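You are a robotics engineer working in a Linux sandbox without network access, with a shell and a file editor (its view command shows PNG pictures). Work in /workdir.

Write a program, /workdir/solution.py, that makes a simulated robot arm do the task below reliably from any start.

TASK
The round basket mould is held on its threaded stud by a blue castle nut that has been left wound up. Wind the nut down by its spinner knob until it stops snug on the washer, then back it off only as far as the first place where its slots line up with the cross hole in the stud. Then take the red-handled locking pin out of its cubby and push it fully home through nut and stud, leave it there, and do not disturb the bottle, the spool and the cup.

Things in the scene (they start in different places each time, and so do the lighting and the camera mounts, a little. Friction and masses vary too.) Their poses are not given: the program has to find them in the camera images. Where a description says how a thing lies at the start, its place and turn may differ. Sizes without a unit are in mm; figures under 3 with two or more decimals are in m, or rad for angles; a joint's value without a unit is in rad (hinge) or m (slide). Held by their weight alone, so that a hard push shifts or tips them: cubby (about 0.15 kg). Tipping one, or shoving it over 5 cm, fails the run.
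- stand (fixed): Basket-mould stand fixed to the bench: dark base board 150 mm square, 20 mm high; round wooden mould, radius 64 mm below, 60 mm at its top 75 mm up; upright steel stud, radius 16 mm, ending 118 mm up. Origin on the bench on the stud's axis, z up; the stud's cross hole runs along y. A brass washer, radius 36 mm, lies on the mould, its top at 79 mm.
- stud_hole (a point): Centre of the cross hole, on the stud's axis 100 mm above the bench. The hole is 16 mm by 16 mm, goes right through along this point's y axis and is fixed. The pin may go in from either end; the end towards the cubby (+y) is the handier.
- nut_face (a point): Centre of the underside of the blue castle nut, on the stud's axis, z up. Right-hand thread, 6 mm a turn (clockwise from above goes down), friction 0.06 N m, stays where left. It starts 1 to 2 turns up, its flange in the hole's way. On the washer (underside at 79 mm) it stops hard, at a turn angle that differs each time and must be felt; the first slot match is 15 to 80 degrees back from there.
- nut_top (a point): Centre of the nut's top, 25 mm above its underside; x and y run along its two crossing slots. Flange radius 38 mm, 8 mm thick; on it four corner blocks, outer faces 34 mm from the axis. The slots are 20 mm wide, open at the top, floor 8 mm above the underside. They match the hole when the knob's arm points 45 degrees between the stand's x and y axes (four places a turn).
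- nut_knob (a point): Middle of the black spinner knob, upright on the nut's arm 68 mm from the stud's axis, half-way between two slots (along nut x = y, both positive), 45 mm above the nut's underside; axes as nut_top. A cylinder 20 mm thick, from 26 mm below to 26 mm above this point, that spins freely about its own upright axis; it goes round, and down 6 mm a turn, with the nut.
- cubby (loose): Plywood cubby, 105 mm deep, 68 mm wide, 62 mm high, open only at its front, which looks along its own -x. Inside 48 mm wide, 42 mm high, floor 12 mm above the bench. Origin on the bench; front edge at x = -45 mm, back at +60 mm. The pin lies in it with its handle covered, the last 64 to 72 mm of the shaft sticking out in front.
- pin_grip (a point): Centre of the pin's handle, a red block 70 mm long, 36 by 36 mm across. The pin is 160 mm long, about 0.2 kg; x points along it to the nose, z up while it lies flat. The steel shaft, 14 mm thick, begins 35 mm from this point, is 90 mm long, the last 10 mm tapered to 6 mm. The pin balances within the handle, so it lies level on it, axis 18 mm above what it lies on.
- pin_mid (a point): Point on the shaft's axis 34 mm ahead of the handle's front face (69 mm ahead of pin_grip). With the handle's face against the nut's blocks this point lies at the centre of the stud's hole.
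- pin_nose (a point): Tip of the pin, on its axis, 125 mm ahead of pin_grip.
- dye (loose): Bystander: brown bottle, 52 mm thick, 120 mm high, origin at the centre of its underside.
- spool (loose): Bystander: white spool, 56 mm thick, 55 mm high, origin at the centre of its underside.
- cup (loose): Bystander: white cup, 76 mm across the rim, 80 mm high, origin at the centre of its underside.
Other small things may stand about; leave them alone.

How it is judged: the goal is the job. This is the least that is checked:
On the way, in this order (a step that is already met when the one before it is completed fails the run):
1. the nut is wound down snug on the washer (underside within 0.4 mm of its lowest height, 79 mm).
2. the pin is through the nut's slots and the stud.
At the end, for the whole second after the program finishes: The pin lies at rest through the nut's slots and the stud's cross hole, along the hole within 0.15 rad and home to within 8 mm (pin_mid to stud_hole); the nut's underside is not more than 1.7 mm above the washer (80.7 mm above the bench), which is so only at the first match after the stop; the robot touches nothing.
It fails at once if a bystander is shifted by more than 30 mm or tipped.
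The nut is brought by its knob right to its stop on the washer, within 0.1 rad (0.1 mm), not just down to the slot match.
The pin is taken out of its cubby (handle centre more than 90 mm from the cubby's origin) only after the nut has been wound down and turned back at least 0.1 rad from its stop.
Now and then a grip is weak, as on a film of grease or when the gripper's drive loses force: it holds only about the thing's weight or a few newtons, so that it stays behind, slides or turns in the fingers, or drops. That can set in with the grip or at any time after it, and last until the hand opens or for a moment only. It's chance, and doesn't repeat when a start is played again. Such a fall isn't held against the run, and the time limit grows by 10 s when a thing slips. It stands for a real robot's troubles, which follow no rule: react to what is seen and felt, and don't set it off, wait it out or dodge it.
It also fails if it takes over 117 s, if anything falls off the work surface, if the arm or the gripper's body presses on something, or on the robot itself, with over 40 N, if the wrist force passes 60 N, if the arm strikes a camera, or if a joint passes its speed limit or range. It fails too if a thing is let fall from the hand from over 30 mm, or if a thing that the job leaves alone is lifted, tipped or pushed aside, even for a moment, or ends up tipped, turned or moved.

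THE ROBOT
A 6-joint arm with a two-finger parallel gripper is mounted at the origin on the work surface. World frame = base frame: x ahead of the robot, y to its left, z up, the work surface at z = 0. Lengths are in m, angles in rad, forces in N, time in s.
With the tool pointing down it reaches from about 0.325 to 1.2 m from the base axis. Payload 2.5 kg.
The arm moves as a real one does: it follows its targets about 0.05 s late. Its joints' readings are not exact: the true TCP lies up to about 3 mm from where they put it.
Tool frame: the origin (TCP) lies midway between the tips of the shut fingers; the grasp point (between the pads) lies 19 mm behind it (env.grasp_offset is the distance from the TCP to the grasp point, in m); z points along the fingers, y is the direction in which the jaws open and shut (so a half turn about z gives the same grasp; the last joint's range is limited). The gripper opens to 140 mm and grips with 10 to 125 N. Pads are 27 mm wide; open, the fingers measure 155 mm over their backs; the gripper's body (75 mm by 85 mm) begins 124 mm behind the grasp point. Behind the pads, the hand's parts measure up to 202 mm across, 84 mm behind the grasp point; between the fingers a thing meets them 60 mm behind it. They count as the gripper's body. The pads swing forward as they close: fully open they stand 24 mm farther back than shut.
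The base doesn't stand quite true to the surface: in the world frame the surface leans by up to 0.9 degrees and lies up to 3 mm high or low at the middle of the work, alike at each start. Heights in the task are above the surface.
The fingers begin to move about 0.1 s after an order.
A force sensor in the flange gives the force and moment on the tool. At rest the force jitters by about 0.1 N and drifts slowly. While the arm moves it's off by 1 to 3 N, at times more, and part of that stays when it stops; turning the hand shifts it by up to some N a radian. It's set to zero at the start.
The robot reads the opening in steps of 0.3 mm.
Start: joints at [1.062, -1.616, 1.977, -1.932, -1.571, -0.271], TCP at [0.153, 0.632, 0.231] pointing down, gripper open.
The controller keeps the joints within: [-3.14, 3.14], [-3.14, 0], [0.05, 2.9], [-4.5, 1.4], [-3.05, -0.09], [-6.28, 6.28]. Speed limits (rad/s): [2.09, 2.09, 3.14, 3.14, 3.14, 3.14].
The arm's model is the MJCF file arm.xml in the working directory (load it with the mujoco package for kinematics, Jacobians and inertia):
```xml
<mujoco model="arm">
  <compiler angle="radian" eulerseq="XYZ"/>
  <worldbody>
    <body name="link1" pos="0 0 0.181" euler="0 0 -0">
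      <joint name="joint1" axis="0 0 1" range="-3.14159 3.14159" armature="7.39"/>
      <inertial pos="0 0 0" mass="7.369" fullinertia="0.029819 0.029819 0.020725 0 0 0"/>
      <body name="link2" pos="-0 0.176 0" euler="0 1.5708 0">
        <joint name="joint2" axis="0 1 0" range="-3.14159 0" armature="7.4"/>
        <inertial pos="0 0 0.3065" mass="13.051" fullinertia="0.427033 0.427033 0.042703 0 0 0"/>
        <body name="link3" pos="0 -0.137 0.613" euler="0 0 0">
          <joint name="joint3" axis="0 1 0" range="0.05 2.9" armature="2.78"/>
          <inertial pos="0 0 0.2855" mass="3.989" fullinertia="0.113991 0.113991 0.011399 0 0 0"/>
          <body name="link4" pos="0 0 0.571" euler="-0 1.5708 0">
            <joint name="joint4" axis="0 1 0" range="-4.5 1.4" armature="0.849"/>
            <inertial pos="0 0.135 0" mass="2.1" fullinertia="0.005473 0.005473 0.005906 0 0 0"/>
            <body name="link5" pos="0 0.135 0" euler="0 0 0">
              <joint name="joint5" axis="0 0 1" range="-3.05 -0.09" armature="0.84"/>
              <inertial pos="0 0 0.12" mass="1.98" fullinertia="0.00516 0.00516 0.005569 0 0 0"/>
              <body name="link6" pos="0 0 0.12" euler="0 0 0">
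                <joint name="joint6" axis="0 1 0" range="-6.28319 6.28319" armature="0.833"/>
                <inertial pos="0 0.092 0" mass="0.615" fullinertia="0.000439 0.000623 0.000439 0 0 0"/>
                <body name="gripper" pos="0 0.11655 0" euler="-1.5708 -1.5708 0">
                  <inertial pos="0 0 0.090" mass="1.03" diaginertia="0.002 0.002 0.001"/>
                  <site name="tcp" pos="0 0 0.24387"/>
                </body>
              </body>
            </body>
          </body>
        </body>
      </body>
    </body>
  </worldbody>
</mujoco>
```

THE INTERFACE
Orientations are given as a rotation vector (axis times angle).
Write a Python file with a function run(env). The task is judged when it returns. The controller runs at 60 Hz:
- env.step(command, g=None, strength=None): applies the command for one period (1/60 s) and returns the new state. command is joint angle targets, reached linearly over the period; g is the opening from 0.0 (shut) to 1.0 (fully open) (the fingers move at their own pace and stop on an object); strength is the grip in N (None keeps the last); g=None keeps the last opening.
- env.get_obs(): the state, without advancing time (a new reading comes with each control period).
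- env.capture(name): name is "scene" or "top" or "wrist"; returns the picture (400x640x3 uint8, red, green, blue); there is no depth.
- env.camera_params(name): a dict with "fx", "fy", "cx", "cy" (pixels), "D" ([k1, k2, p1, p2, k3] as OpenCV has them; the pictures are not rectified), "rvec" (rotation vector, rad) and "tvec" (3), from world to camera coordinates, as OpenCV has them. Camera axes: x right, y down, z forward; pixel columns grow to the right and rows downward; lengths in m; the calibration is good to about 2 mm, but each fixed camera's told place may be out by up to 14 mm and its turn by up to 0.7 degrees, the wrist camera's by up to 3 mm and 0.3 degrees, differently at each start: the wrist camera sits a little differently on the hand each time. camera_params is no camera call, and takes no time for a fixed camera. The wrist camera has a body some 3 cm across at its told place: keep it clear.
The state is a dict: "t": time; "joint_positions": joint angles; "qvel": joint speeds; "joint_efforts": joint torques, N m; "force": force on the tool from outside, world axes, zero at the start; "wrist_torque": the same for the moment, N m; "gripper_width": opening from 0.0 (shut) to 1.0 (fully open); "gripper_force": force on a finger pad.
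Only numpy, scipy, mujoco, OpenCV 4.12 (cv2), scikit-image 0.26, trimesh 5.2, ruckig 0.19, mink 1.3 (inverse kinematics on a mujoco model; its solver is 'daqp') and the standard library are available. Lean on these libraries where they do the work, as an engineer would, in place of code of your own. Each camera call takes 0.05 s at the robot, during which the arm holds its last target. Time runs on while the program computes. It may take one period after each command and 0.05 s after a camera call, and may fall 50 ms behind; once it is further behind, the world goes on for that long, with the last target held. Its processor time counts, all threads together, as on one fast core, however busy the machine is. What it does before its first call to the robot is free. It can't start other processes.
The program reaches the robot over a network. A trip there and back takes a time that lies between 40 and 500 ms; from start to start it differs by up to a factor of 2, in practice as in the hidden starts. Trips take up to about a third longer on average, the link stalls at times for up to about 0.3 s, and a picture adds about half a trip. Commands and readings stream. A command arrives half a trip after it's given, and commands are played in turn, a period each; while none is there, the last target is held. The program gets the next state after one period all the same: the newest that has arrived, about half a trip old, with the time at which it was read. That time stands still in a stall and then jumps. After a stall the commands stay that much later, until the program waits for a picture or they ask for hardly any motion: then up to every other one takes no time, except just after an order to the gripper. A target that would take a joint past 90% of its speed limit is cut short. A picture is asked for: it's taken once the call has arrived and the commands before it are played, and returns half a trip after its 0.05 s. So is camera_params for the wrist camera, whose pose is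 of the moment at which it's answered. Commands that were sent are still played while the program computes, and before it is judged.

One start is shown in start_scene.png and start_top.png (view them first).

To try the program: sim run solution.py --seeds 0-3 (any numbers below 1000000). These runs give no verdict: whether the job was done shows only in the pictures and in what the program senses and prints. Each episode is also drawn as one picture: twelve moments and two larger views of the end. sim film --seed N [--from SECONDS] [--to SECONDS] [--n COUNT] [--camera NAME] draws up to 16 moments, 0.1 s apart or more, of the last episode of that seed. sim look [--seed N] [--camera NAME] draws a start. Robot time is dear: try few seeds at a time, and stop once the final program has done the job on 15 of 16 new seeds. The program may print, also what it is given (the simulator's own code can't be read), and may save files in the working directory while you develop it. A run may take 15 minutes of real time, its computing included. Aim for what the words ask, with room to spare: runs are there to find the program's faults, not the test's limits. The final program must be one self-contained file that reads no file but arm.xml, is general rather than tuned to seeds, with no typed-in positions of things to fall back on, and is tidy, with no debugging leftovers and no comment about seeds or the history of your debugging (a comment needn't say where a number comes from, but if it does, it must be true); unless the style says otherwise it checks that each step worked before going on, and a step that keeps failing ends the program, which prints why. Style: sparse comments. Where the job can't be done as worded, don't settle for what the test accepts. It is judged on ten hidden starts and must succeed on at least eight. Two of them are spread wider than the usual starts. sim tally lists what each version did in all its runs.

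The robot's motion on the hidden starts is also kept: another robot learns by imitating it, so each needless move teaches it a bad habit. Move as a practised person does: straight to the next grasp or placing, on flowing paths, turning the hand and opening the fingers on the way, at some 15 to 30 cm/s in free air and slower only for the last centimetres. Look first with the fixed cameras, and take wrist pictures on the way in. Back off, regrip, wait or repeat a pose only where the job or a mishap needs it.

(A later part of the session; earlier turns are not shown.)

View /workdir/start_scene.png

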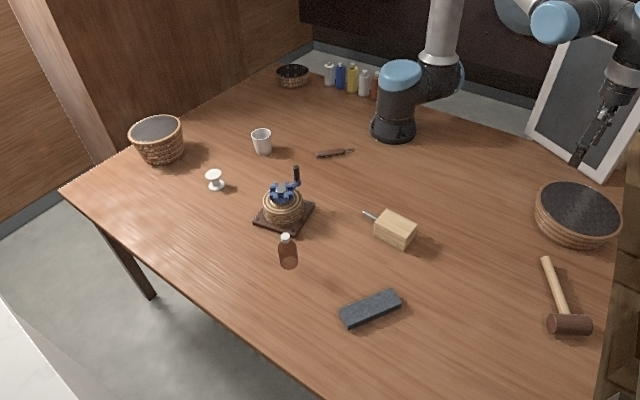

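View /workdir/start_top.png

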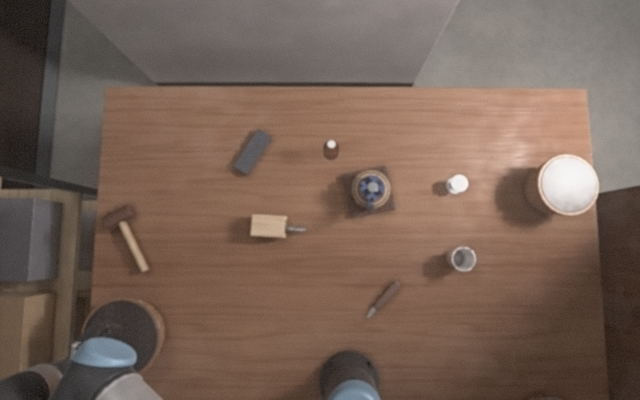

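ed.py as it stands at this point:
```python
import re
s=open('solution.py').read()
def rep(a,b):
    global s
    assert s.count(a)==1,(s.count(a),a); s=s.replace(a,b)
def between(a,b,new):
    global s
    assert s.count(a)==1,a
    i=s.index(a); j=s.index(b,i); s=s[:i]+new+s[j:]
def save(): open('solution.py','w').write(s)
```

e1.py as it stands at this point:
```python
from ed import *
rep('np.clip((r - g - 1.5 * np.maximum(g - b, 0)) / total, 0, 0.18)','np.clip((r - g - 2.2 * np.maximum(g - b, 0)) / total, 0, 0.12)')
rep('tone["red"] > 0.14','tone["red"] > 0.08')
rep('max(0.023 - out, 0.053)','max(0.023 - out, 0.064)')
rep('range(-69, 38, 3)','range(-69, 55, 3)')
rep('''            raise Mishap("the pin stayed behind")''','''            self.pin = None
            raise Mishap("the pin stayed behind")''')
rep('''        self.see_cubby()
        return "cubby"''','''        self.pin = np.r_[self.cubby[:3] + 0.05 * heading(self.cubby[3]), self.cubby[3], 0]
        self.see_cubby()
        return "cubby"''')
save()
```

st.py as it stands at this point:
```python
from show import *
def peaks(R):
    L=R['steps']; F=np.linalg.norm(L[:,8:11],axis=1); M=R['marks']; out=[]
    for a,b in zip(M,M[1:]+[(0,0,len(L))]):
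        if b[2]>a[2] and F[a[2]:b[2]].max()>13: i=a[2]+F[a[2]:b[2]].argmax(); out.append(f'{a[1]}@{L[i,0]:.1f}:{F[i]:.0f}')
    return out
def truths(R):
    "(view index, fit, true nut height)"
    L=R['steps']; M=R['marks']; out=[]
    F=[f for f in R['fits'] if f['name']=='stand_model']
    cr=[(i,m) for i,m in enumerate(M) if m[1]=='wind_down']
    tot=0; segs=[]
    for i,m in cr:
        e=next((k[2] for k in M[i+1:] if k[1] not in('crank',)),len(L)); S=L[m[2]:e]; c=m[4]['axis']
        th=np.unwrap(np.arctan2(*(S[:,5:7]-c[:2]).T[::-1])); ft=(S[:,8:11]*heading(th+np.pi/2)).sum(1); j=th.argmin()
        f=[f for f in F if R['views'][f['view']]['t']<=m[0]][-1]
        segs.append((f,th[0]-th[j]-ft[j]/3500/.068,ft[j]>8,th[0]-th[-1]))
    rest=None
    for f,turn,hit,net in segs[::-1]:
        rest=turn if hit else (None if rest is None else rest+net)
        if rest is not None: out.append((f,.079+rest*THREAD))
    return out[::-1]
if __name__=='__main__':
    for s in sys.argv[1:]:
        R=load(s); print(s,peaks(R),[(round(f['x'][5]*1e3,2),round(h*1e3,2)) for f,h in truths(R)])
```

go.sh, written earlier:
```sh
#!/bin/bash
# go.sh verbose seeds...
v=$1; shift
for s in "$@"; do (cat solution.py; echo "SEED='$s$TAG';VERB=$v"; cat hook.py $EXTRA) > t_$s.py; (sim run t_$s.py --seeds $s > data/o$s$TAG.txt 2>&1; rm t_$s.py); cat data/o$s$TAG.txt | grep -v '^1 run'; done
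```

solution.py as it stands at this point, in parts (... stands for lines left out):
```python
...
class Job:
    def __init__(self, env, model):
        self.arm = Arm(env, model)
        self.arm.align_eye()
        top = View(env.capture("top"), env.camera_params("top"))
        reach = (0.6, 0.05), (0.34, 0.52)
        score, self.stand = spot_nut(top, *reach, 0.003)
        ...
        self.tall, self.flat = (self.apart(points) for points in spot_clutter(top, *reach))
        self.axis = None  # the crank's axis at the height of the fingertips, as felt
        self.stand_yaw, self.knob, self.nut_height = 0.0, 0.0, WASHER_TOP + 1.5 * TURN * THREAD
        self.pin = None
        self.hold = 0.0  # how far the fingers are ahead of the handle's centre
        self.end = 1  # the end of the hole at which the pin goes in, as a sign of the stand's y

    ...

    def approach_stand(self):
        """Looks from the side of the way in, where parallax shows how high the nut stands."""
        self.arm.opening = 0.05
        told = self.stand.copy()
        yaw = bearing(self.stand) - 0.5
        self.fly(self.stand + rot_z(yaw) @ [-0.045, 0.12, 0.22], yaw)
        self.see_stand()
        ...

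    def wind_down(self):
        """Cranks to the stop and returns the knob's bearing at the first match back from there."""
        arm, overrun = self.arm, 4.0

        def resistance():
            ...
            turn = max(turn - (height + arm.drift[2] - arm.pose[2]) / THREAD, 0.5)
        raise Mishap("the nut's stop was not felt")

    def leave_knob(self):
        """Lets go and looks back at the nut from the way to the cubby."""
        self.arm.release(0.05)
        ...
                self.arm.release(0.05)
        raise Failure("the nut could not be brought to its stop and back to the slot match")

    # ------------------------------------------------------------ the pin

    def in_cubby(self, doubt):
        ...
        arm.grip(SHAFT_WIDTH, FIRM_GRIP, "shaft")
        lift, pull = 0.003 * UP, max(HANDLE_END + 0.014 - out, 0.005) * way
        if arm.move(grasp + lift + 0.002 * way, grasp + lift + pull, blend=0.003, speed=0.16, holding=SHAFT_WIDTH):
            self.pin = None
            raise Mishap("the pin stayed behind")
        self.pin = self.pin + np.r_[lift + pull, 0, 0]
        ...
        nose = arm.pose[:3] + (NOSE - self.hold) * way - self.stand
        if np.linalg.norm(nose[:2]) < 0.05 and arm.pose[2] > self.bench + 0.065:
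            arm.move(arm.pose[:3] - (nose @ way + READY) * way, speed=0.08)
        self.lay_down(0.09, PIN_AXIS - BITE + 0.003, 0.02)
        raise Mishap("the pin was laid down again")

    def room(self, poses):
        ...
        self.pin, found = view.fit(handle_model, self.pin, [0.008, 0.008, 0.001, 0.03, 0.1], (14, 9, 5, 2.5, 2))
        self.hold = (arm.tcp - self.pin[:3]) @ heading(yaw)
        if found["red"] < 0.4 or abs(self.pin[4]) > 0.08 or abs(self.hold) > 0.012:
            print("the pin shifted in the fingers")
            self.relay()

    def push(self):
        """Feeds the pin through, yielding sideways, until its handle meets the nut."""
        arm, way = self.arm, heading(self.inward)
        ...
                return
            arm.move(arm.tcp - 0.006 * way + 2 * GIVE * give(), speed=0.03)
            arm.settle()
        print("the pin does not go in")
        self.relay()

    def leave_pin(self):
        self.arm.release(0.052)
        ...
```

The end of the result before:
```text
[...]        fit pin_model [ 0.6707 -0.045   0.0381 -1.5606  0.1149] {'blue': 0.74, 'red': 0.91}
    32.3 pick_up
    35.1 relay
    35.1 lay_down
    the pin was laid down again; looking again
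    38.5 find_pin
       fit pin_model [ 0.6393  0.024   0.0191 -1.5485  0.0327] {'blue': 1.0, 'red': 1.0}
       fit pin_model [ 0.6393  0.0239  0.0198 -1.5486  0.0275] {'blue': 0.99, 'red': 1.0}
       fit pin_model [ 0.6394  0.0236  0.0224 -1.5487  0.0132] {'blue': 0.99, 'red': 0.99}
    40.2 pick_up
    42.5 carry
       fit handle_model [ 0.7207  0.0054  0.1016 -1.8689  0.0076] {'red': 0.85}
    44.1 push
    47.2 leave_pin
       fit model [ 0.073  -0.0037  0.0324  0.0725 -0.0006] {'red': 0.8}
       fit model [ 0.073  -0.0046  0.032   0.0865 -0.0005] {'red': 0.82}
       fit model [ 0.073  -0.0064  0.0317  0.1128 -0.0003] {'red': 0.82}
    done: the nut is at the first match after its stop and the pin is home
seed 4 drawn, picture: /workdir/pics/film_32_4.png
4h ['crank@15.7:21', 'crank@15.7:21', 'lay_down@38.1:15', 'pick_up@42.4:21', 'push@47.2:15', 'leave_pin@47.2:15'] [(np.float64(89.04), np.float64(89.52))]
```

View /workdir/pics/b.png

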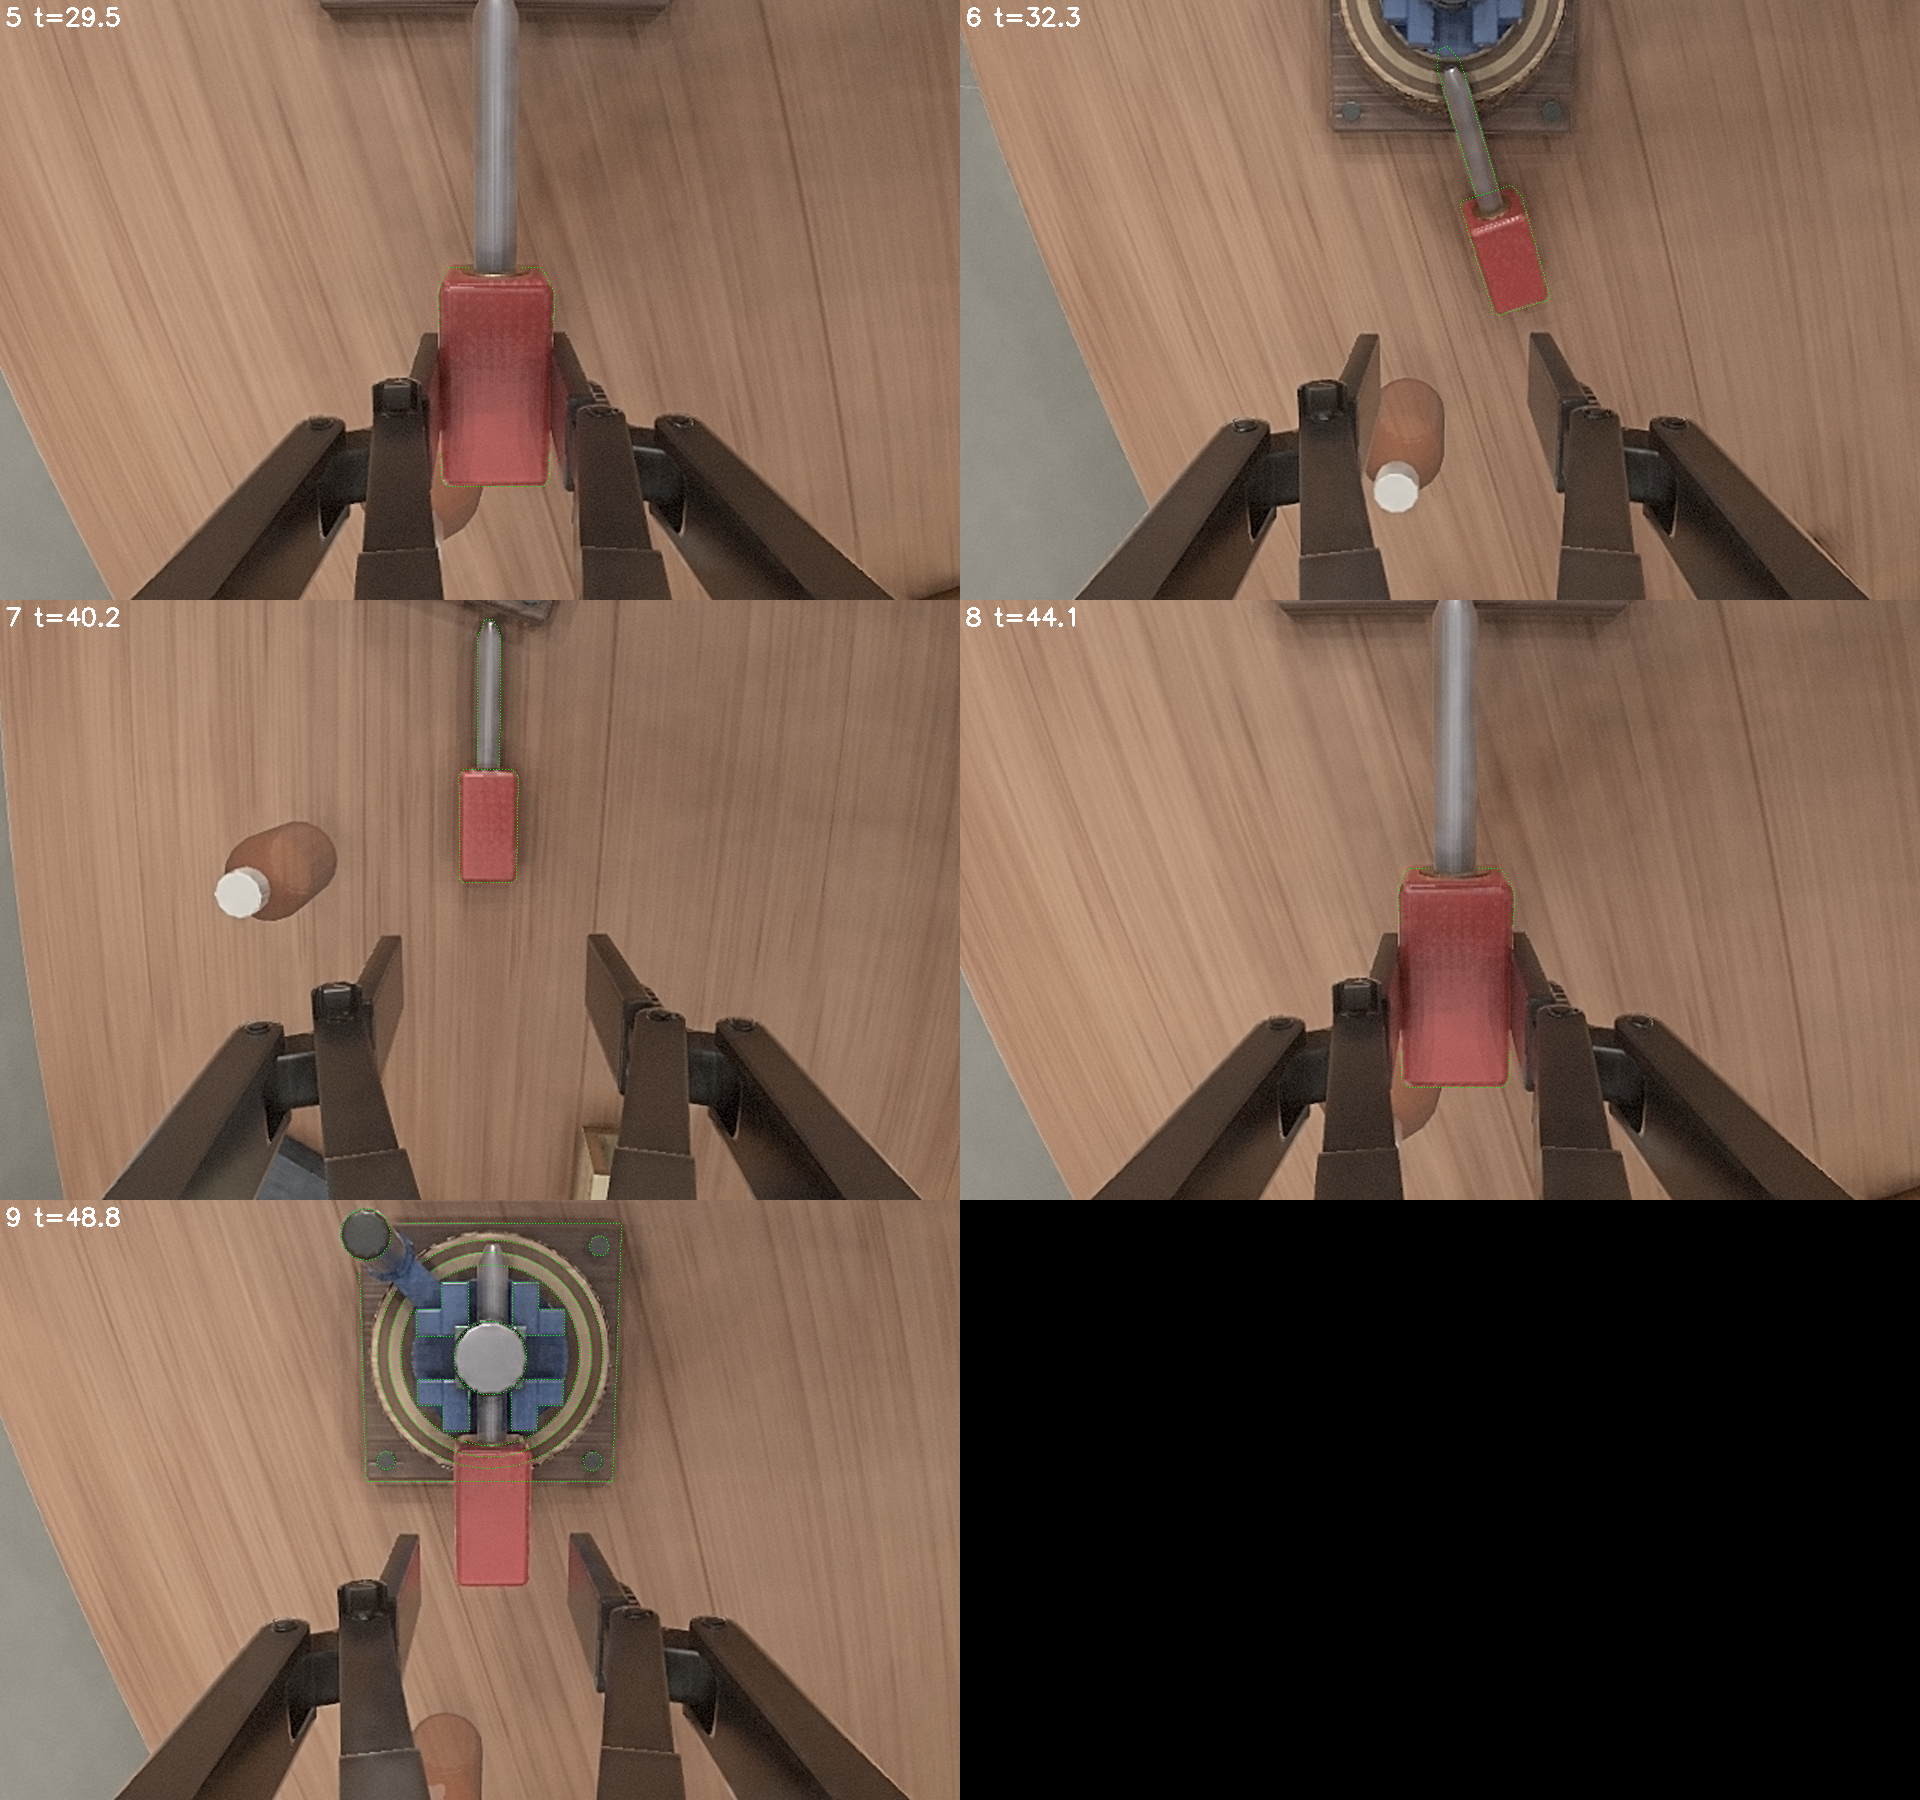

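```bash
cd /workdir; cat > e1.py <<'E'
from ed import *
between('    def leave_knob','    # ------------------------------------------------------------ the pin','''    def look_back(self):
        """Looks at the nut from the way to the cubby."""
        way = heading(bearing(self.cubby[:3] - self.stand))
        self.fly(self.stand + 0.04 * (way + heading(self.stand_yaw + TURN / 4)) + 0.21 * UP, self.stand_yaw - TURN / 4)
        self.see_stand()

    def set_nut(self):
        for _ in range(7):
            try:
                if self.match is None:
                    self.approach_stand()
                    self.take_knob()
                    self.match = self.wind_down()
                else:
                    self.look_back()
                    self.match += wrap(self.stand_yaw + TURN / 8 - self.match, TURN / 4)
                    if abs(wrap(self.knob - self.match)) < 0.08:
                        return
                    print("the slots are off the hole; correcting")
                    self.take_knob()
                self.crank(wrap(self.match - bearing(self.arm.pose[:3] - self.axis)), 0.12)
            except Mishap as mishap:
                print(f"{mishap}; looking again")
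            self.arm.release(0.05)
        raise Failure("the nut could not be brought to its stop and back to the slot match")

''')
rep('''        self.pin = None
        self.hold''','''        self.match = None  # the knob's bearing at the first slot match, once the stop has been felt
        self.pin = None
        self.hold''')
rep('''PIN_AXIS - BITE + 0.003, 0.02)
        raise Mishap("the pin was laid down again")
''','''PIN_AXIS - BITE + 0.003, 0.02)
''')
rep('''            print("the pin shifted in the fingers")
            self.relay()
''','''            self.relay()
            raise Mishap("the pin shifted in the fingers")
''')
rep('''        print("the pin does not go in")
        self.relay()
''','''        self.relay()
        self.set_nut()
        raise Mishap("the pin did not go in")
''')
rep('''                        self.relay()
                    self.carry()''','''                        self.relay()
                        raise Mishap("the pin lay askew and was laid flat")
                    self.carry()''')
rep('''        self.arm.opening = 0.05
        told = self.stand.copy()
        yaw = bearing(self.stand) - 0.5
''','''        self.arm.opening = 0.05
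        told, yaw = self.stand, bearing(self.stand) - 0.5
''')
rep('''        self.arm.align_eye()
''','''        self.arm.align_eye()
''')
rep('arm, overrun = self.arm, 4.0','arm, overrun = self.arm, 3.5')
save()
E
python e1.py; sed -i 's/leave_knob/look_back/' hook.py sm.py
(cat x3.py; echo AMOUNT=0.125) > x4.py; TAG=g EXTRA=x4.py ./go.sh 1 6 | grep -v 'see_\|wind\|fit model\|stand_model\|crank'; python st.py 6g; cat solution.py | sed -n '330,900p'
```

```text
seed 6: ran (42.34 s, 0.41 s of it while the program computed)
  peaks (forces smoothed over 0.04 s; joint_speed as a share of its limit): {'wrist_N': 20.79, 'joint_speed': 0.51}
  printed:
       fit <lambda> [0.4748 0.2721 4.7938] {'ply': 0.93}
    0.7 approach_stand
    5.0 take_knob
    18.9 look_back
    21.1 find_pin
       fit cubby_model [ 0.4796  0.2751  0.0027  4.7865  0.471   0.335   0.0327  4.7931 -0.    ] {'ply': 1.0, 'blue': 0.61, 'red': 0.0}
    22.9 draw
    26.0 lay_down
    26.9 take_handle
    28.3 carry
    the pin dropped; looking again
    29.2 find_pin
       fit pin_model [ 0.4784  0.2265  0.0269 -1.4909 -0.0083] {'blue': 0.62, 'red': 0.88}
       fit pin_model [ 0.4785  0.2263  0.0285 -1.4915 -0.0163] {'blue': 0.63, 'red': 0.88}
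       fit pin_model [ 0.4785  0.226   0.0306 -1.4926 -0.0247] {'blue': 0.71, 'red': 0.88}
    31.4 pick_up
    33.9 carry
       fit handle_model [ 0.5299  0.1669  0.1022 -1.6654 -0.001 ] {'red': 0.82}
    35.6 push
    39.1 leave_pin
    done: the nut is at the first match after its stop and the pin is home
seed 6 drawn, picture: /workdir/pics/film_33_6.png
6g ['crank@17.5:22', 'crank@17.5:22', 'take_handle@28.2:13', 'pick_up@33.8:17', 'push@39.1:14', 'leave_pin@39.2:14'] [(np.float64(88.31), np.float64(88.77))]
        for name in ("blue", "light"):
            coarse = np.uint8(np.clip((tone[name] - np.median(tone[name])) * 300 + 128, 0, 255))
            excess[name] = (coarse.astype(float) - cv2.medianBlur(coarse, 41)) / 300
        mask = np.uint8((excess["blue"] > 0.07) & (excess["light"] > light))
        points.append(grid[cv2.morphologyEx(mask, cv2.MORPH_OPEN, np.ones((3, 3))) > 0] * [1, 1, 0])
    return points


def measure_stand(view, near, nut_height):
    _, centre = spot_nut(view, near, (0.1, 0.1), 0.0015)
    centre = centre + (0.105 - nut_height - 0.014) * (view.origin - centre) * [1, 1, 0] / (0.105 - view.origin[2])
    top = nut_height * 1000
    _, knob, _ = view.search(centre, np.radians(np.arange(0, 360, 2)),
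                             [(1, "blue", lattice(range(42, 60, 2), (-5, 0, 5), top + 12)),
                              (0.5, "dark", drum(5, top + 71, at=(68, 0)))])

    def border(half, z):
        return np.vstack([lattice([half], range(-66, 67, 6), z) @ rot_z(k * TURN / 4) for k in range(4)])

    bolts = np.vstack([drum(3, 22, at=at, n=8) for at in BOLT_PLACES])
    _, yaw, _ = view.search(centre, np.radians(np.arange(-45, 45)),
                            [(1, "dark", border(70, 20)), (-1, "dark", border(81, 10)), (0.5, "blue", bolts)])
    x, found = view.fit(stand_model, [*centre, yaw, knob, nut_height, 0, 0], STAND_SPREAD)
    if min(found["paint"], found["dark"]) < 0.35:
        raise Mishap("the stand is not clear in the wrist picture")
    if found["paint"] < 0.7:
        x[5] -= 0.002  # a doubtful height is taken low, so that feeling for the stop begins early
    return x


def shaft_terms(z):
    along = range(80, 121, 5)
    return [(1, "blue", lattice(along, (-4, 0, 4), z)), (-0.6, "blue", lattice(along, (-12, 12), z)),
            (-0.4, "blue", lattice((130, 134, 138), (-3, 0, 3), z))]


def measure_cubby(view, near):
    """The cubby and the pin in it."""
    R = rot_z(near[3])
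    along, across = range(-95, 0, 10), range(-28, 29, 8)
    inner = np.vstack([lattice(along, (-30, 30), 62), lattice((-101, -4), across, 62)])
    outer = np.vstack([lattice(along, (-39, 39), 62), lattice([-109], across, 62), lattice([4], across, 0)])
    mouth, yaw, _ = view.search(near[:3] + lattice(range(-30, 31, 3), range(-21, 22, 3)) @ R.T,
                                near[3] + np.radians(np.arange(-9, 10, 3)), [(1, "ply", inner), (-1, "ply", outer)])
    starts = mouth + lattice(range(-69, 55, 3), range(-10, 11, 2), 30) @ rot_z(yaw).T
    pin, pin_yaw, contrast = view.search(starts, yaw + np.radians([-4, -2, 0, 2, 4]), shaft_terms(0))
    x, found = view.fit(cubby_model, [*mouth, yaw, *pin, pin_yaw, 0],
                        [0.005, 0.005, 0.0003, 0.05, 0.005, 0.005, 0.0003, 0.05, 0.003])
    if found["ply"] < 0.7 or found["blue"] < 0.3 or contrast < 0.04:
        raise Mishap("no pin is seen in the cubby")
    return x[:4], x[4:]


def spot_handle(view, centre, z):
    tone, grid = view.plan(centre, (0.3, 0.3), z, 0.003)
    count, _, stats, middles = cv2.connectedComponentsWithStats(np.uint8(tone["red"] > 0.08))
    if count > 1:
        k = 1 + stats[1:, cv2.CC_STAT_AREA].argmax()
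        if stats[k, cv2.CC_STAT_AREA] > 60:
            return grid[int(middles[k, 1]), int(middles[k, 0])]
    return None


def measure_seated_pin(view, stand, inward):
    """The handle's distance from the stud's axis if the pin is in the hole, else None."""
    middle = spot_handle(view, stand, stand[2] + HOLE_HEIGHT + 0.012)
    if middle is None:
        return None
    along, across, _ = (middle - stand) @ rot_z(inward)
    if abs(across) > 0.018 or not 0.06 < -along < NOSE:
        return None
    spread = [0.01, 0.03, 0.01, 0.3, 0.001]
    x, found = max((view.fit(seated_model(stand, inward), [-along, 0, 0.03, roll, 0], spread, (8, 5, 4, 2.5, 2))
                    for roll in (-0.4, 0, 0.4)), key=lambda fit: fit[1]["red"])
    return x[0] if found["red"] > 0.45 and max(abs(x[1:3])) < 0.16 else None


def measure_loose_pin(view, bench):
    """A pin that may lie anywhere and at any slant (None if unseen), and whether its whole handle shows."""
    tries = []
    for height in (0.018, 0.055, 0.095):
        middle = spot_handle(view, view.origin, bench + height + 0.01)
        if middle is None:
            continue
        terms = [(1, "red", lattice(range(-30, 31, 10), (-13, 0, 13), 18)), (-0.5, "red", lattice(range(-30, 31, 10), (-26, 26))),
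                 (1, "blue", lattice(range(50, 111, 10), (-3, 3))), (-1, "blue", lattice(range(50, 111, 10), (-14, 14)))]
        origin, yaw, _ = view.search(middle + lattice(range(-9, 10, 3), range(-9, 10, 3), -10), np.radians(np.arange(-270, 90, 5)), terms)
        x, found = view.fit(pin_model, [*origin, yaw, 0], [0.02, 0.02, 0.03, 0.1, 0.3], (10, 7, 4, 2.5, 2))
        tries.append((2 * found["red"] + found["blue"], x, found["red"] > 0.85))
    return max(tries, key=lambda t: t[0])[1:] if tries else (None, False)


# ---------------------------------------------------------------- motion

def rounded(points, blend):
    path, t = [points[0]], np.linspace(0, 1, 24)[:, None]
    for a, b, c in zip(points, points[1:], points[2:]):
        enter, leave = (b + (p - b) * min(blend / (np.linalg.norm(p - b) + 1e-9), 0.5) for p in (a, c))
        path.extend((1 - t) ** 2 * enter + 2 * t * (1 - t) * b + t * t * leave)
    return np.array([*path, points[-1]])


def timed(path, speed, feel):
    """One pose per period along the path, and which of them lie in the slow stretches `feel` (m before the end)."""
    run = np.r_[0, np.cumsum(np.linalg.norm(np.diff(path * [1, 1, 1, YAW_LEVER], axis=0), axis=1) + 1e-9)]
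    s = np.linspace(0, run[-1], int(run[-1] / 0.001) + 7)
    poses, ds = np.stack([np.interp(s, run, c) for c in path.T], 1), s[1]
    smooth = uniform_filter1d(poses[:, :3], 5, axis=0, mode="nearest")
    bend = np.pad(np.linalg.norm(np.diff(smooth, 2, axis=0), axis=1)[2:-2] / ds ** 2, 3)
    slow = np.zeros(len(s), bool)
    for far, near in feel:
        slow |= (run[-1] - s < far) & (run[-1] - s >= near)
    v = np.minimum(np.where(slow, FEEL_SPEED, speed), np.sqrt(1.3 * ACCELERATION / (bend + 1e-6)))
    v[[0, -1]] = 0
    gain = 2 * ACCELERATION * s
    v = np.sqrt(np.maximum(np.minimum(np.minimum.accumulate(v * v - gain) + gain,
                                      np.minimum.accumulate((v * v + gain)[::-1])[::-1] - gain), 0))
    t = np.r_[0, np.cumsum(2 * ds / (v[1:] + v[:-1]))]
    ticks = np.arange(-4 * DT, t[-1] + 5 * DT, DT)
    track = uniform_filter1d(np.stack([np.interp(ticks, t, c) for c in poses.T], 1), 9, axis=0, mode="nearest")
    return track, np.interp(ticks, t, slow) > 0.5


class Arm:
    """Moves the downward-pointing hand by poses (x, y, z, yaw) and takes its pictures."""

    def __init__(self, env, model):
        self.env, self.model, self.data = env, model, mujoco.MjData(model)
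        self.read(env.get_obs())
        self.q = np.array(self.obs["joint_positions"])
        self.pose = np.r_[self.tcp, bearing(self.frame[:, 0])]
        self.opening, self.strength = FULL_OPENING, 20
        self.tare, self.drift = np.zeros(3), np.zeros(3)
        self.delay = 0.3  # s from a target to the reading that shows it; measured while moving
        self.lens = env.camera_params("wrist")
        told = View(None, self.lens)
        self.eye_turn, self.eye_place = told.R @ self.frame, (told.origin - self.tcp) @ self.frame

    @property
    def force(self):
        return self.obs["force"] - self.tare

    def kinematics(self, q):
        self.data.qpos[:] = q
        mujoco.mj_kinematics(self.model, self.data)
        return self.data.site_xpos[0].copy(), self.data.site_xmat[0].reshape(3, 3).copy()

    def read(self, obs):
        self.obs, self.width = obs, obs["gripper_width"] * FULL_OPENING
        self.tcp, self.frame = self.kinematics(obs["joint_positions"])

    def step(self, pose=None):
        if pose is not None:
            self.pose, goal, J = pose, hand_frame(pose[3]), np.zeros((6, 6))
            for _ in range(2):
                p, R = self.kinematics(self.q)
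                mujoco.mj_comPos(self.model, self.data)
                mujoco.mj_jacSite(self.model, self.data, J[:3], J[3:], 0)
                error = np.r_[pose[:3] - p, 0.5 * np.cross(R.T, goal.T).sum(0)]
                self.q = self.q + np.linalg.solve(J.T @ J + 1e-6 * np.eye(6), J.T @ error)
        self.read(self.env.step(self.q, self.opening / FULL_OPENING, self.strength))

    def follow(self, path, speed=TRAVEL_SPEED, feel=(), max_lead=0.006, until=None, holding=None, give=None):
        """Runs along the path, yielding to the force give(); returns whether it was cut short.

        It halts at once when until() is true, and brakes if the fingers leave the opening `holding`.
        In the stretches `feel` the target stays within max_lead of the late readings, which bounds a contact's force.
        """
        track, slow = timed(path, speed, feel)
        self.drift, i, rate, felt, least, lost = np.zeros(3), 0.0, 1.0, 0.0, np.inf, False
        sent = [self.pose[:3]]
        while i < len(track) - 1:
            felt = (felt + rate * FEEL_SPEED * DT) * slow[int(i)]
            lead = min(np.linalg.norm(self.pose[:3] - self.tcp), felt)
            pace = min(0.8 * max_lead / (FEEL_SPEED * self.delay), 1) if slow[int(i)] else 1
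            lost = lost or holding is not None and not self.holds(holding)
            rate += -0.1 if lost else 0.3 * (np.clip((max_lead - lead) / 0.0012, 0, pace) - rate)
            if lost and rate <= 0:
                break
            i = min(i + rate, len(track) - 1)
            if give:
                self.drift += GIVE * DT * give()
            k = min(int(i), len(track) - 2)
            self.step(track[k] + (i - k) * (track[k + 1] - track[k]) + np.r_[self.drift, 0])
            sent.append(self.pose[:3])
            if np.linalg.norm(self.tcp - sent[0]) > 0.005:
                behind = np.linalg.norm(np.array(sent[:-60:-1]) - self.tcp, axis=1).argmin() + 1
                self.delay += 0.1 * (behind * DT - self.delay)
            if until and until():
                return True
            force = np.linalg.norm(self.force)
            if force > max(40, least + 10):
                raise Mishap("the hand ran into something")
            least = min(least, force)
        return lost

    def move(self, *points, yaw=None, blend=0.08, turn_within=None, **how):
        """Goes by way of the points, rounding their corners; the turn is spread over the legs turn_within."""
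        points = np.array([self.pose[:3], *points])
        legs = np.linalg.norm(np.diff(points, axis=0), axis=1) + 1e-9
        if turn_within is not None:
            legs = legs * np.isin(np.arange(len(legs)), turn_within)
        turn = 0 if yaw is None else yaw - self.pose[3]
        yaws = self.pose[3] + turn * np.r_[0, np.cumsum(legs)] / legs.sum()
        return self.follow(rounded(np.c_[points, yaws], blend), **how)

    def wait(self, done, limit):
        for _ in range(int(limit / DT)):
            if done():
                return True
            self.step()
        return False

    def settle(self):
        """Waits until the readings show the arm at rest after the last target."""
        def still():
            calm.append(abs(self.obs["qvel"]).max() < 0.008 and np.linalg.norm(self.pose[:3] - self.tcp) < 0.004)
            return sum(calm[-4:]) == 4

        calm = []
        self.wait(still, 1.0)

    def grip(self, width, strength, what):
        def closed():
            if self.obs["gripper_force"] < 0.2 and self.width > width + 0.004:
                self.tare = self.obs["force"].copy()
            widths.append((self.obs["t"], self.width))
            lately = [w for t, w in widths if t > self.obs["t"] - 0.07]
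            return self.width < widths[0][1] - 0.002 and max(lately) - min(lately) < 0.0004 and len(set(widths[-6:])) > 3

        widths = []
        self.opening, self.strength = 0.0, strength
        self.wait(closed, 2.0)
        if not self.holds(width):
            raise Mishap(f"the fingers missed the {what}")

    def holds(self, width):
        return abs(self.width - width) < 0.004

    def release(self, opening):
        self.opening = opening
        if not self.wait(lambda: self.width > opening - 0.006, 3.0):
            raise Failure("the fingers do not open")

    def look(self):
        for _ in range(3):
            self.step()
        image = self.env.capture("wrist")
        self.read(self.env.get_obs())
        half = self.width * 500
        fingers = [solid for s in (-1, 1) for solid in (box(-14, 14, s * half, s * (half + 9), -75, -24 * (half / 70) ** 2),
                                                       box(-21, 21, s * (half + 3), s * (half + 45), -125, -68))]
        return View(image, self.lens, (self.eye_turn @ self.frame.T, self.tcp + self.frame @ self.eye_place),
                    place(fingers, self.frame, self.tcp))

    def align_eye(self):
        """Corrects the wrist camera's place by where it sees the tips of the open fingers."""
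        def model(x):
            frame = self.frame, self.tcp + self.frame @ x
            return [("dark", place(OPEN_TIPS, *frame)), (None, place(OPEN_PADS, *frame))]

        view = self.look()
        view.hand = []
        shift, found = view.fit(model, np.zeros(3), [0.003] * 3, (10, 6, 3, 2))
        if found["dark"] > 0.5 and np.linalg.norm(shift) < 0.007:
            self.eye_place = self.eye_place - shift


# ---------------------------------------------------------------- the job

class Job:
    def __init__(self, env, model):
        self.arm = Arm(env, model)
        self.arm.align_eye()
< truncated lines 301-316 >
        own = box_gap(points, self.cubby[:3], self.cubby[3], (0.11, 0.05)) < 0
        return points[~own & (np.linalg.norm(points - self.stand, axis=1) > 0.105)]

    @property
    def bench(self):
        return self.stand[2]

    @property
    def inward(self):
        """The direction in which the pin goes in."""
        return self.stand_yaw - self.end * TURN / 4

    def facing(self, yaw):
        """The same direction by the shortest turn that the last joint allows."""
        yaw = self.arm.pose[3] + wrap(yaw - self.arm.pose[3])
        return yaw if abs(yaw) < 5 else wrap(yaw)

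    def fly(self, goal, yaw, over=CLEAR_HEIGHT, **how):
        """Goes to goal, rising to the height `over` first and coming down from it last."""
        here, z = self.arm.pose[:3], self.bench + over
        up, down = [level(here, z)] * bool(here[2] < z - 0.01), [level(goal, z)] * bool(goal[2] < z - 0.01)
        return self.arm.move(*up, *down, goal, yaw=self.facing(yaw), turn_within=[len(up)], blend=0.035, **how)

    # ------------------------------------------------------------ the nut

    def see_stand(self):
        x = measure_stand(self.arm.look(), self.stand, self.nut_height)
        self.stand, self.stand_yaw, self.knob, self.nut_height = upright(x), x[3], x[4], x[5]

    def approach_stand(self):
        """Looks from the side of the way in, where parallax shows how high the nut stands."""
        self.arm.opening = 0.05
        told, yaw = self.stand, bearing(self.stand) - 0.5
        self.fly(self.stand + rot_z(yaw) @ [-0.045, 0.12, 0.22], yaw)
        self.see_stand()
        self.cubby[:3] += self.stand - told
        self.tall, self.flat = self.tall + level(self.stand - told, 0), self.flat + level(self.stand - told, 0)

    def take_knob(self):
        """Grips with the jaws well across the crank arm; closing along it would shove the knob off the pads' middle."""
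        self.axis = self.stand + (self.nut_height + KNOB_GRIP_HEIGHT) * UP
        yaws = self.arm.pose[3] + np.radians(np.arange(-90, 40, 5))
        yaws = yaws[abs(np.cos(yaws - self.knob)) > 0.75]
        yaw = yaws[abs(yaws - self.arm.pose[3] + 0.2).argmin()]
        self.fly(self.axis + CRANK_RADIUS * heading(self.knob), yaw, over=0.21)
        self.arm.grip(KNOB_WIDTH, LIGHT_GRIP, "knob")

    def crank(self, turn, speed, feel=0.0, until=None):
        arm = self.arm

        def give():
            out = heading(bearing(arm.tcp - self.axis))
            return (arm.force @ out) * out + arm.force[2] * UP

        angles = np.linspace(0, turn, int(abs(turn) * 150) + 2)
        start = bearing(arm.pose[:3] - self.axis)
        self.axis[2] = arm.pose[2]
        path = self.axis + CRANK_RADIUS * heading(start + angles) + THREAD * angles[:, None] * UP
        stopped = arm.follow(np.c_[path, np.full(len(path), arm.pose[3])], speed, [(feel * CRANK_RADIUS, 0)], 0.009,
                             lambda: not arm.holds(KNOB_WIDTH) or until and until(), give=give)
        self.axis += arm.drift
        if not arm.holds(KNOB_WIDTH):
            raise Mishap("the knob slipped from the fingers")
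        return stopped

    def wind_down(self):
        """Cranks to the stop and returns the knob's bearing at the first match back from there."""
        arm, overrun = self.arm, 3.5

        def resistance():
            return arm.force @ heading(bearing(arm.tcp - self.axis) + TURN / 4)

        def resisted():
            brisk = abs(arm.obs["qvel"]).max() > 0.1
            pushes.append(resistance() - 10 * brisk)
            return min(pushes[-3:]) > 5

        pushes = [0.0]
        turn = max(self.nut_height - WASHER_TOP, 0) / THREAD + overrun
        for _ in range(4):
            height = arm.pose[2]
            if not self.crank(-turn, 0.18, STOP_MARGIN + overrun, resisted):
                break
            middle = bearing(arm.tcp - self.axis) + np.radians(49)
            arm.settle()
            if resistance() > 6:
                self.nut_height = WASHER_TOP + 0.0008
                return middle + wrap(self.stand_yaw + TURN / 8 - middle, TURN / 4)
            turn = max(turn - (height + arm.drift[2] - arm.pose[2]) / THREAD, 0.5)
        raise Mishap("the nut's stop was not felt")

    def look_back(self):
        """Looks at the nut from the way to the cubby."""
        way = heading(bearing(self.cubby[:3] - self.stand))
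        self.fly(self.stand + 0.04 * (way + heading(self.stand_yaw + TURN / 4)) + 0.21 * UP, self.stand_yaw - TURN / 4)
        self.see_stand()

    def set_nut(self):
        for _ in range(7):
            try:
                if self.match is None:
                    self.approach_stand()
                    self.take_knob()
                    self.match = self.wind_down()
                else:
                    self.look_back()
                    self.match += wrap(self.stand_yaw + TURN / 8 - self.match, TURN / 4)
                    if abs(wrap(self.knob - self.match)) < 0.08:
                        return
                    print("the slots are off the hole; correcting")
                    self.take_knob()
                self.crank(wrap(self.match - bearing(self.arm.pose[:3] - self.axis)), 0.12)
            except Mishap as mishap:
                print(f"{mishap}; looking again")
            self.arm.release(0.05)
        raise Failure("the nut could not be brought to its stop and back to the slot match")

    # ------------------------------------------------------------ the pin

    def in_cubby(self, doubt):
        rear = self.pin[:3] - HANDLE_END * heading(self.pin[3])
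        x, y, z = (rear - self.cubby[:3]) @ rot_z(self.cubby[3])
        return -0.11 < x < 0.003 + doubt and abs(y) < 0.02 + doubt / 2 and z < 0.05 + doubt

    def obstacles(self, points):
        """The height of what stands at each point, with a margin around it."""
        radius = np.linalg.norm((points - self.stand)[:, :2], axis=1)
        knob = np.linalg.norm((points - self.stand - CRANK_RADIUS * heading(self.knob))[:, :2], axis=1)
        tall = cKDTree(np.vstack([self.tall, UP])[:, :2]).query(points[:, :2])[0]
        return np.max([0.024 * (box_gap(points, self.stand, self.stand_yaw, (0.075, 0.075)) < 0.005),
                       0.079 * (radius < 0.069), 0.118 * (radius < 0.045), 0.152 * (knob < 0.018), 0.12 * (tall < 0.015),
                       0.062 * (self.cubby_gap(points) < 0.005)], axis=0)

    def cubby_gap(self, points):
        return box_gap(points, self.cubby[:3] - 0.0525 * heading(self.cubby[3]), self.cubby[3], (0.0525, 0.034))

    def on_bench(self):
        line = self.pin[:3] + lattice(range(-30, 121, 10), [0]) @ rot_z(self.pin[3]).T
        return self.pin[2] - self.bench < PIN_AXIS + 0.012 and abs(self.pin[4]) < 0.2 and not self.obstacles(line).any()

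    def see_cubby(self):
        self.arm.opening = 0.07
        self.fly(level(self.cubby[:3] + 0.024 * heading(self.cubby[3]), self.bench + 0.15), self.cubby[3], over=0.15)
        self.cubby, self.pin = measure_cubby(self.arm.look(), np.r_[self.cubby[:2], self.bench, self.cubby[3]])

    def see_seated(self, view):
        x, found = view.fit(stand_model, [*self.stand, self.stand_yaw, self.knob, WASHER_TOP, 0, 0], STAND_SPREAD)
        if found["paint"] > 0.5:
            self.stand = level(upright(x), self.bench)
        depth = measure_seated_pin(view, self.stand, self.inward)
        if depth is None:
            return None
        self.pin = np.r_[self.stand + HOLE_HEIGHT * UP - depth * heading(self.inward), self.inward, 0]
        return "home" if depth < HOME + 0.0025 else "hole"

    def find_pin(self):
        """Looks for the pin, after a mishap first where it last was; returns "cubby", "loose", "hole" or "home"."""
        arm = self.arm
        if arm.opening == 0:
            arm.release(max(arm.width + 0.016, 0.05))
        for spot in () if self.pin is None else (self.pin[:3], self.stand - 0.1 * heading(self.inward)):
            self.fly(level(spot - 0.02 * heading(arm.pose[3]), self.bench + 0.22), arm.pose[3])
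            view = arm.look()
            if where := self.see_seated(view):
                return where
            pin, whole = measure_loose_pin(view, self.bench)
            if pin is not None:
                self.pin = pin
            if self.in_cubby(0.0 if whole else 0.035):
                break
            if pin is not None:
                return "loose"
        self.pin = np.r_[self.cubby[:3] + 0.05 * heading(self.cubby[3]), self.cubby[3], 0]
        self.see_cubby()
        return "cubby"

    def free_spot(self, start, yaw):
        """The nearest place and yaw for the pin on the bench that leave the hand room to change its grip."""
        fingers = np.vstack([lattice(range(-20, 101, 20), (-42, 0, 42)), lattice([-35], (-18, 18)), lattice([125], (-4, 4))])
        knuckles = lattice(range(-20, 101, 20), (-80, -40, 0, 40, 80))
        shifts = lattice(range(-90, 91, 15), range(-120, 121, 15)) @ rot_z(yaw).T
        trees = [cKDTree(np.vstack([points, 10 * UP])) for points in (self.flat, self.tall)]
        best = []
        for turn in np.radians(np.arange(-60, 61, 15)):
            low, high = (level(start, 0) + shifts[:, None] + points @ rot_z(yaw + turn).T for points in (fingers, knuckles))
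            gaps = [box_gap(low, self.stand, self.stand_yaw, (0.075, 0.075)) - 0.01,
                    self.cubby_gap(low) - 0.008,
                    trees[0].query(low, distance_upper_bound=0.02)[0] - 0.015,
                    trees[1].query(high, distance_upper_bound=0.04)[0] - 0.03,
                    np.linalg.norm(low[..., :2], axis=-1) - 0.34]
            cost = np.linalg.norm(shifts, axis=1) + 0.08 * abs(turn) + 30 * sum(np.maximum(-gap.min(1), 0) for gap in gaps)
            best.append((cost.min(), shifts[cost.argmin()], turn))
        _, shift, turn = min(best, key=lambda b: b[0])
        return level(start + shift, self.bench + PIN_AXIS), yaw + turn

    def lay_down(self, over, tcp_height, press):
        """Puts the held pin on a free spot and lets go, with the fingers wide enough to pass its handle."""
        arm = self.arm
        spot, yaw = self.free_spot(arm.pose[:3] - self.hold * heading(arm.pose[3]), arm.pose[3])
        goal = level(spot + self.hold * heading(yaw), self.bench + tcp_height)
        z = max(arm.pose[2], self.bench + over)
        aside = np.linalg.norm((goal - arm.pose[:3])[:2]) > 0.002 or abs(yaw - arm.pose[3]) > 0.01
        via = [level(arm.pose, z), level(goal, z)] if aside else []
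        self.pin = np.r_[spot, yaw, 0]
        arm.move(*via, goal, yaw=yaw, turn_within=[1] if aside else None, blend=0.012, speed=0.18, feel=[(press, 0)],
                 max_lead=0.004, until=lambda: arm.force[2] > 10)
        arm.release(0.064)

    def draw(self):
        """Pulls the pin straight out of the cubby by its shaft and lays it down in front."""
        arm, way, yaw = self.arm, heading(self.cubby[3]), self.facing(self.pin[3])
        out = (self.pin[:3] - self.cubby[:3]) @ way
        self.hold = max(0.023 - out, 0.064)
        tipped = out > -0.025  # left half out, it may rest on its nose
        grasp = level(self.pin[:3] + self.hold * heading(yaw), self.bench + PIN_AXIS - BITE + CUBBY_FLOOR * (not tipped))
        arm.opening = 0.04
        self.fly(grasp, yaw, over=0.12)
        arm.grip(SHAFT_WIDTH, FIRM_GRIP, "shaft")
        lift, pull = 0.003 * UP, max(HANDLE_END + 0.014 - out, 0.005) * way
        if arm.move(grasp + lift + 0.002 * way, grasp + lift + pull, blend=0.003, speed=0.16, holding=SHAFT_WIDTH):
            self.pin = None
            raise Mishap("the pin stayed behind")
        self.pin = self.pin + np.r_[lift + pull, 0, 0]
        tip = [(w, "blue", lattice(along, (-2, 0, 2))) for w, along in ((1, (116, 119, 122)), (-1, (128, 131, 134)))]
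        seen, _, contrast = arm.look().search(self.pin[:3] + lattice(range(-24, 7), [0]) @ rot_z(yaw).T, [yaw], tip)
        slid = (self.pin[:3] - seen) @ heading(yaw)
        if slid > 0.008 or contrast < 0.03 or not arm.holds(SHAFT_WIDTH):
            raise Mishap("the pin slid in the fingers")
        self.hold += slid
        self.lay_down(0.036, PIN_AXIS - BITE + 0.0015, 0.0)
        if tipped:
            raise Mishap("the pin was drawn out at a slant")

    def take_handle(self):
        """Slides the open fingers back along the pin they have just laid down and grips its handle."""
        self.hold = 0.0
        self.arm.move(self.pin[:3] - BITE * UP, speed=0.2)
        self.arm.grip(HANDLE_WIDTH, LIGHT_GRIP, "handle")

    def pick_up(self):
        """Grips a stray pin where the hand has room; returns whether it is held level by the handle's middle."""
        arm, flat = self.arm, self.on_bench()
        if flat:
            self.pin[[2, 4]] = self.bench + PIN_AXIS, 0
        R = rot_z(self.pin[3])
        for self.hold in (0.0, -0.015, 0.015, -0.028, 0.06, 0.085):
            width, least_bite = (HANDLE_WIDTH, -0.008) if self.hold < HANDLE_END else (SHAFT_WIDTH, 0.003)
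            half = width * 500 + 10
            hand = np.vstack([lattice((-x, 0, x), (-y, y), z) for x, y, z in
                              ((14, half - 8, 0), (14, half + 8, 0), (20, half + 22, 65), (20, half + 50, 90))])
            grasp = self.pin[:3] + self.hold * (R @ nose_up(self.pin[4]))[:, 0]
            floor = self.bench + (self.obstacles(grasp + hand @ R.T) - hand[:, 2]).max() + 0.005
            if grasp[2] - floor > least_bite:
                break
        else:
            raise Failure("the pin lies where the fingers cannot reach it")
        arm.opening = half / 500
        self.fly(level(grasp, max(grasp[2] - BITE, floor)), self.pin[3], feel=[(0.008, 0)])
        arm.grip(width, LIGHT_GRIP if width == HANDLE_WIDTH else FIRM_GRIP, "pin")
        return flat and self.hold == 0 and floor < grasp[2] - BITE

    def relay(self):
        """Lays a pin that is held askew flat on the bench; the light grip lets it pivot as it lands."""
        arm = self.arm
        way = heading(arm.pose[3])
        nose = arm.pose[:3] + (NOSE - self.hold) * way - self.stand
        if np.linalg.norm(nose[:2]) < 0.05 and arm.pose[2] > self.bench + 0.065:
            arm.move(arm.pose[:3] - (nose @ way + READY) * way, speed=0.08)
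        self.lay_down(0.09, PIN_AXIS - BITE + 0.003, 0.02)

    def room(self, poses):
        """The least distance in plan between a tall thing and the held pin or the fingers."""
        return min(box_gap(self.tall, p[:3] + ahead * heading(p[3]), p[3], half).min(initial=1.0) for p in poses
                   for ahead, half in ((0.0, (0.035, 0.028)), (0.08, (0.045, 0.012))))

    def choose_end(self):
        """The hole's end towards the cubby, unless something tall stands in the way there."""
        room = {}
        for self.end in (-1, 1):
            room[self.end] = self.room([[*(self.stand - d * heading(self.inward)), self.inward]
                                        for d in np.linspace(HOME, READY + NOSE, 5)])
```

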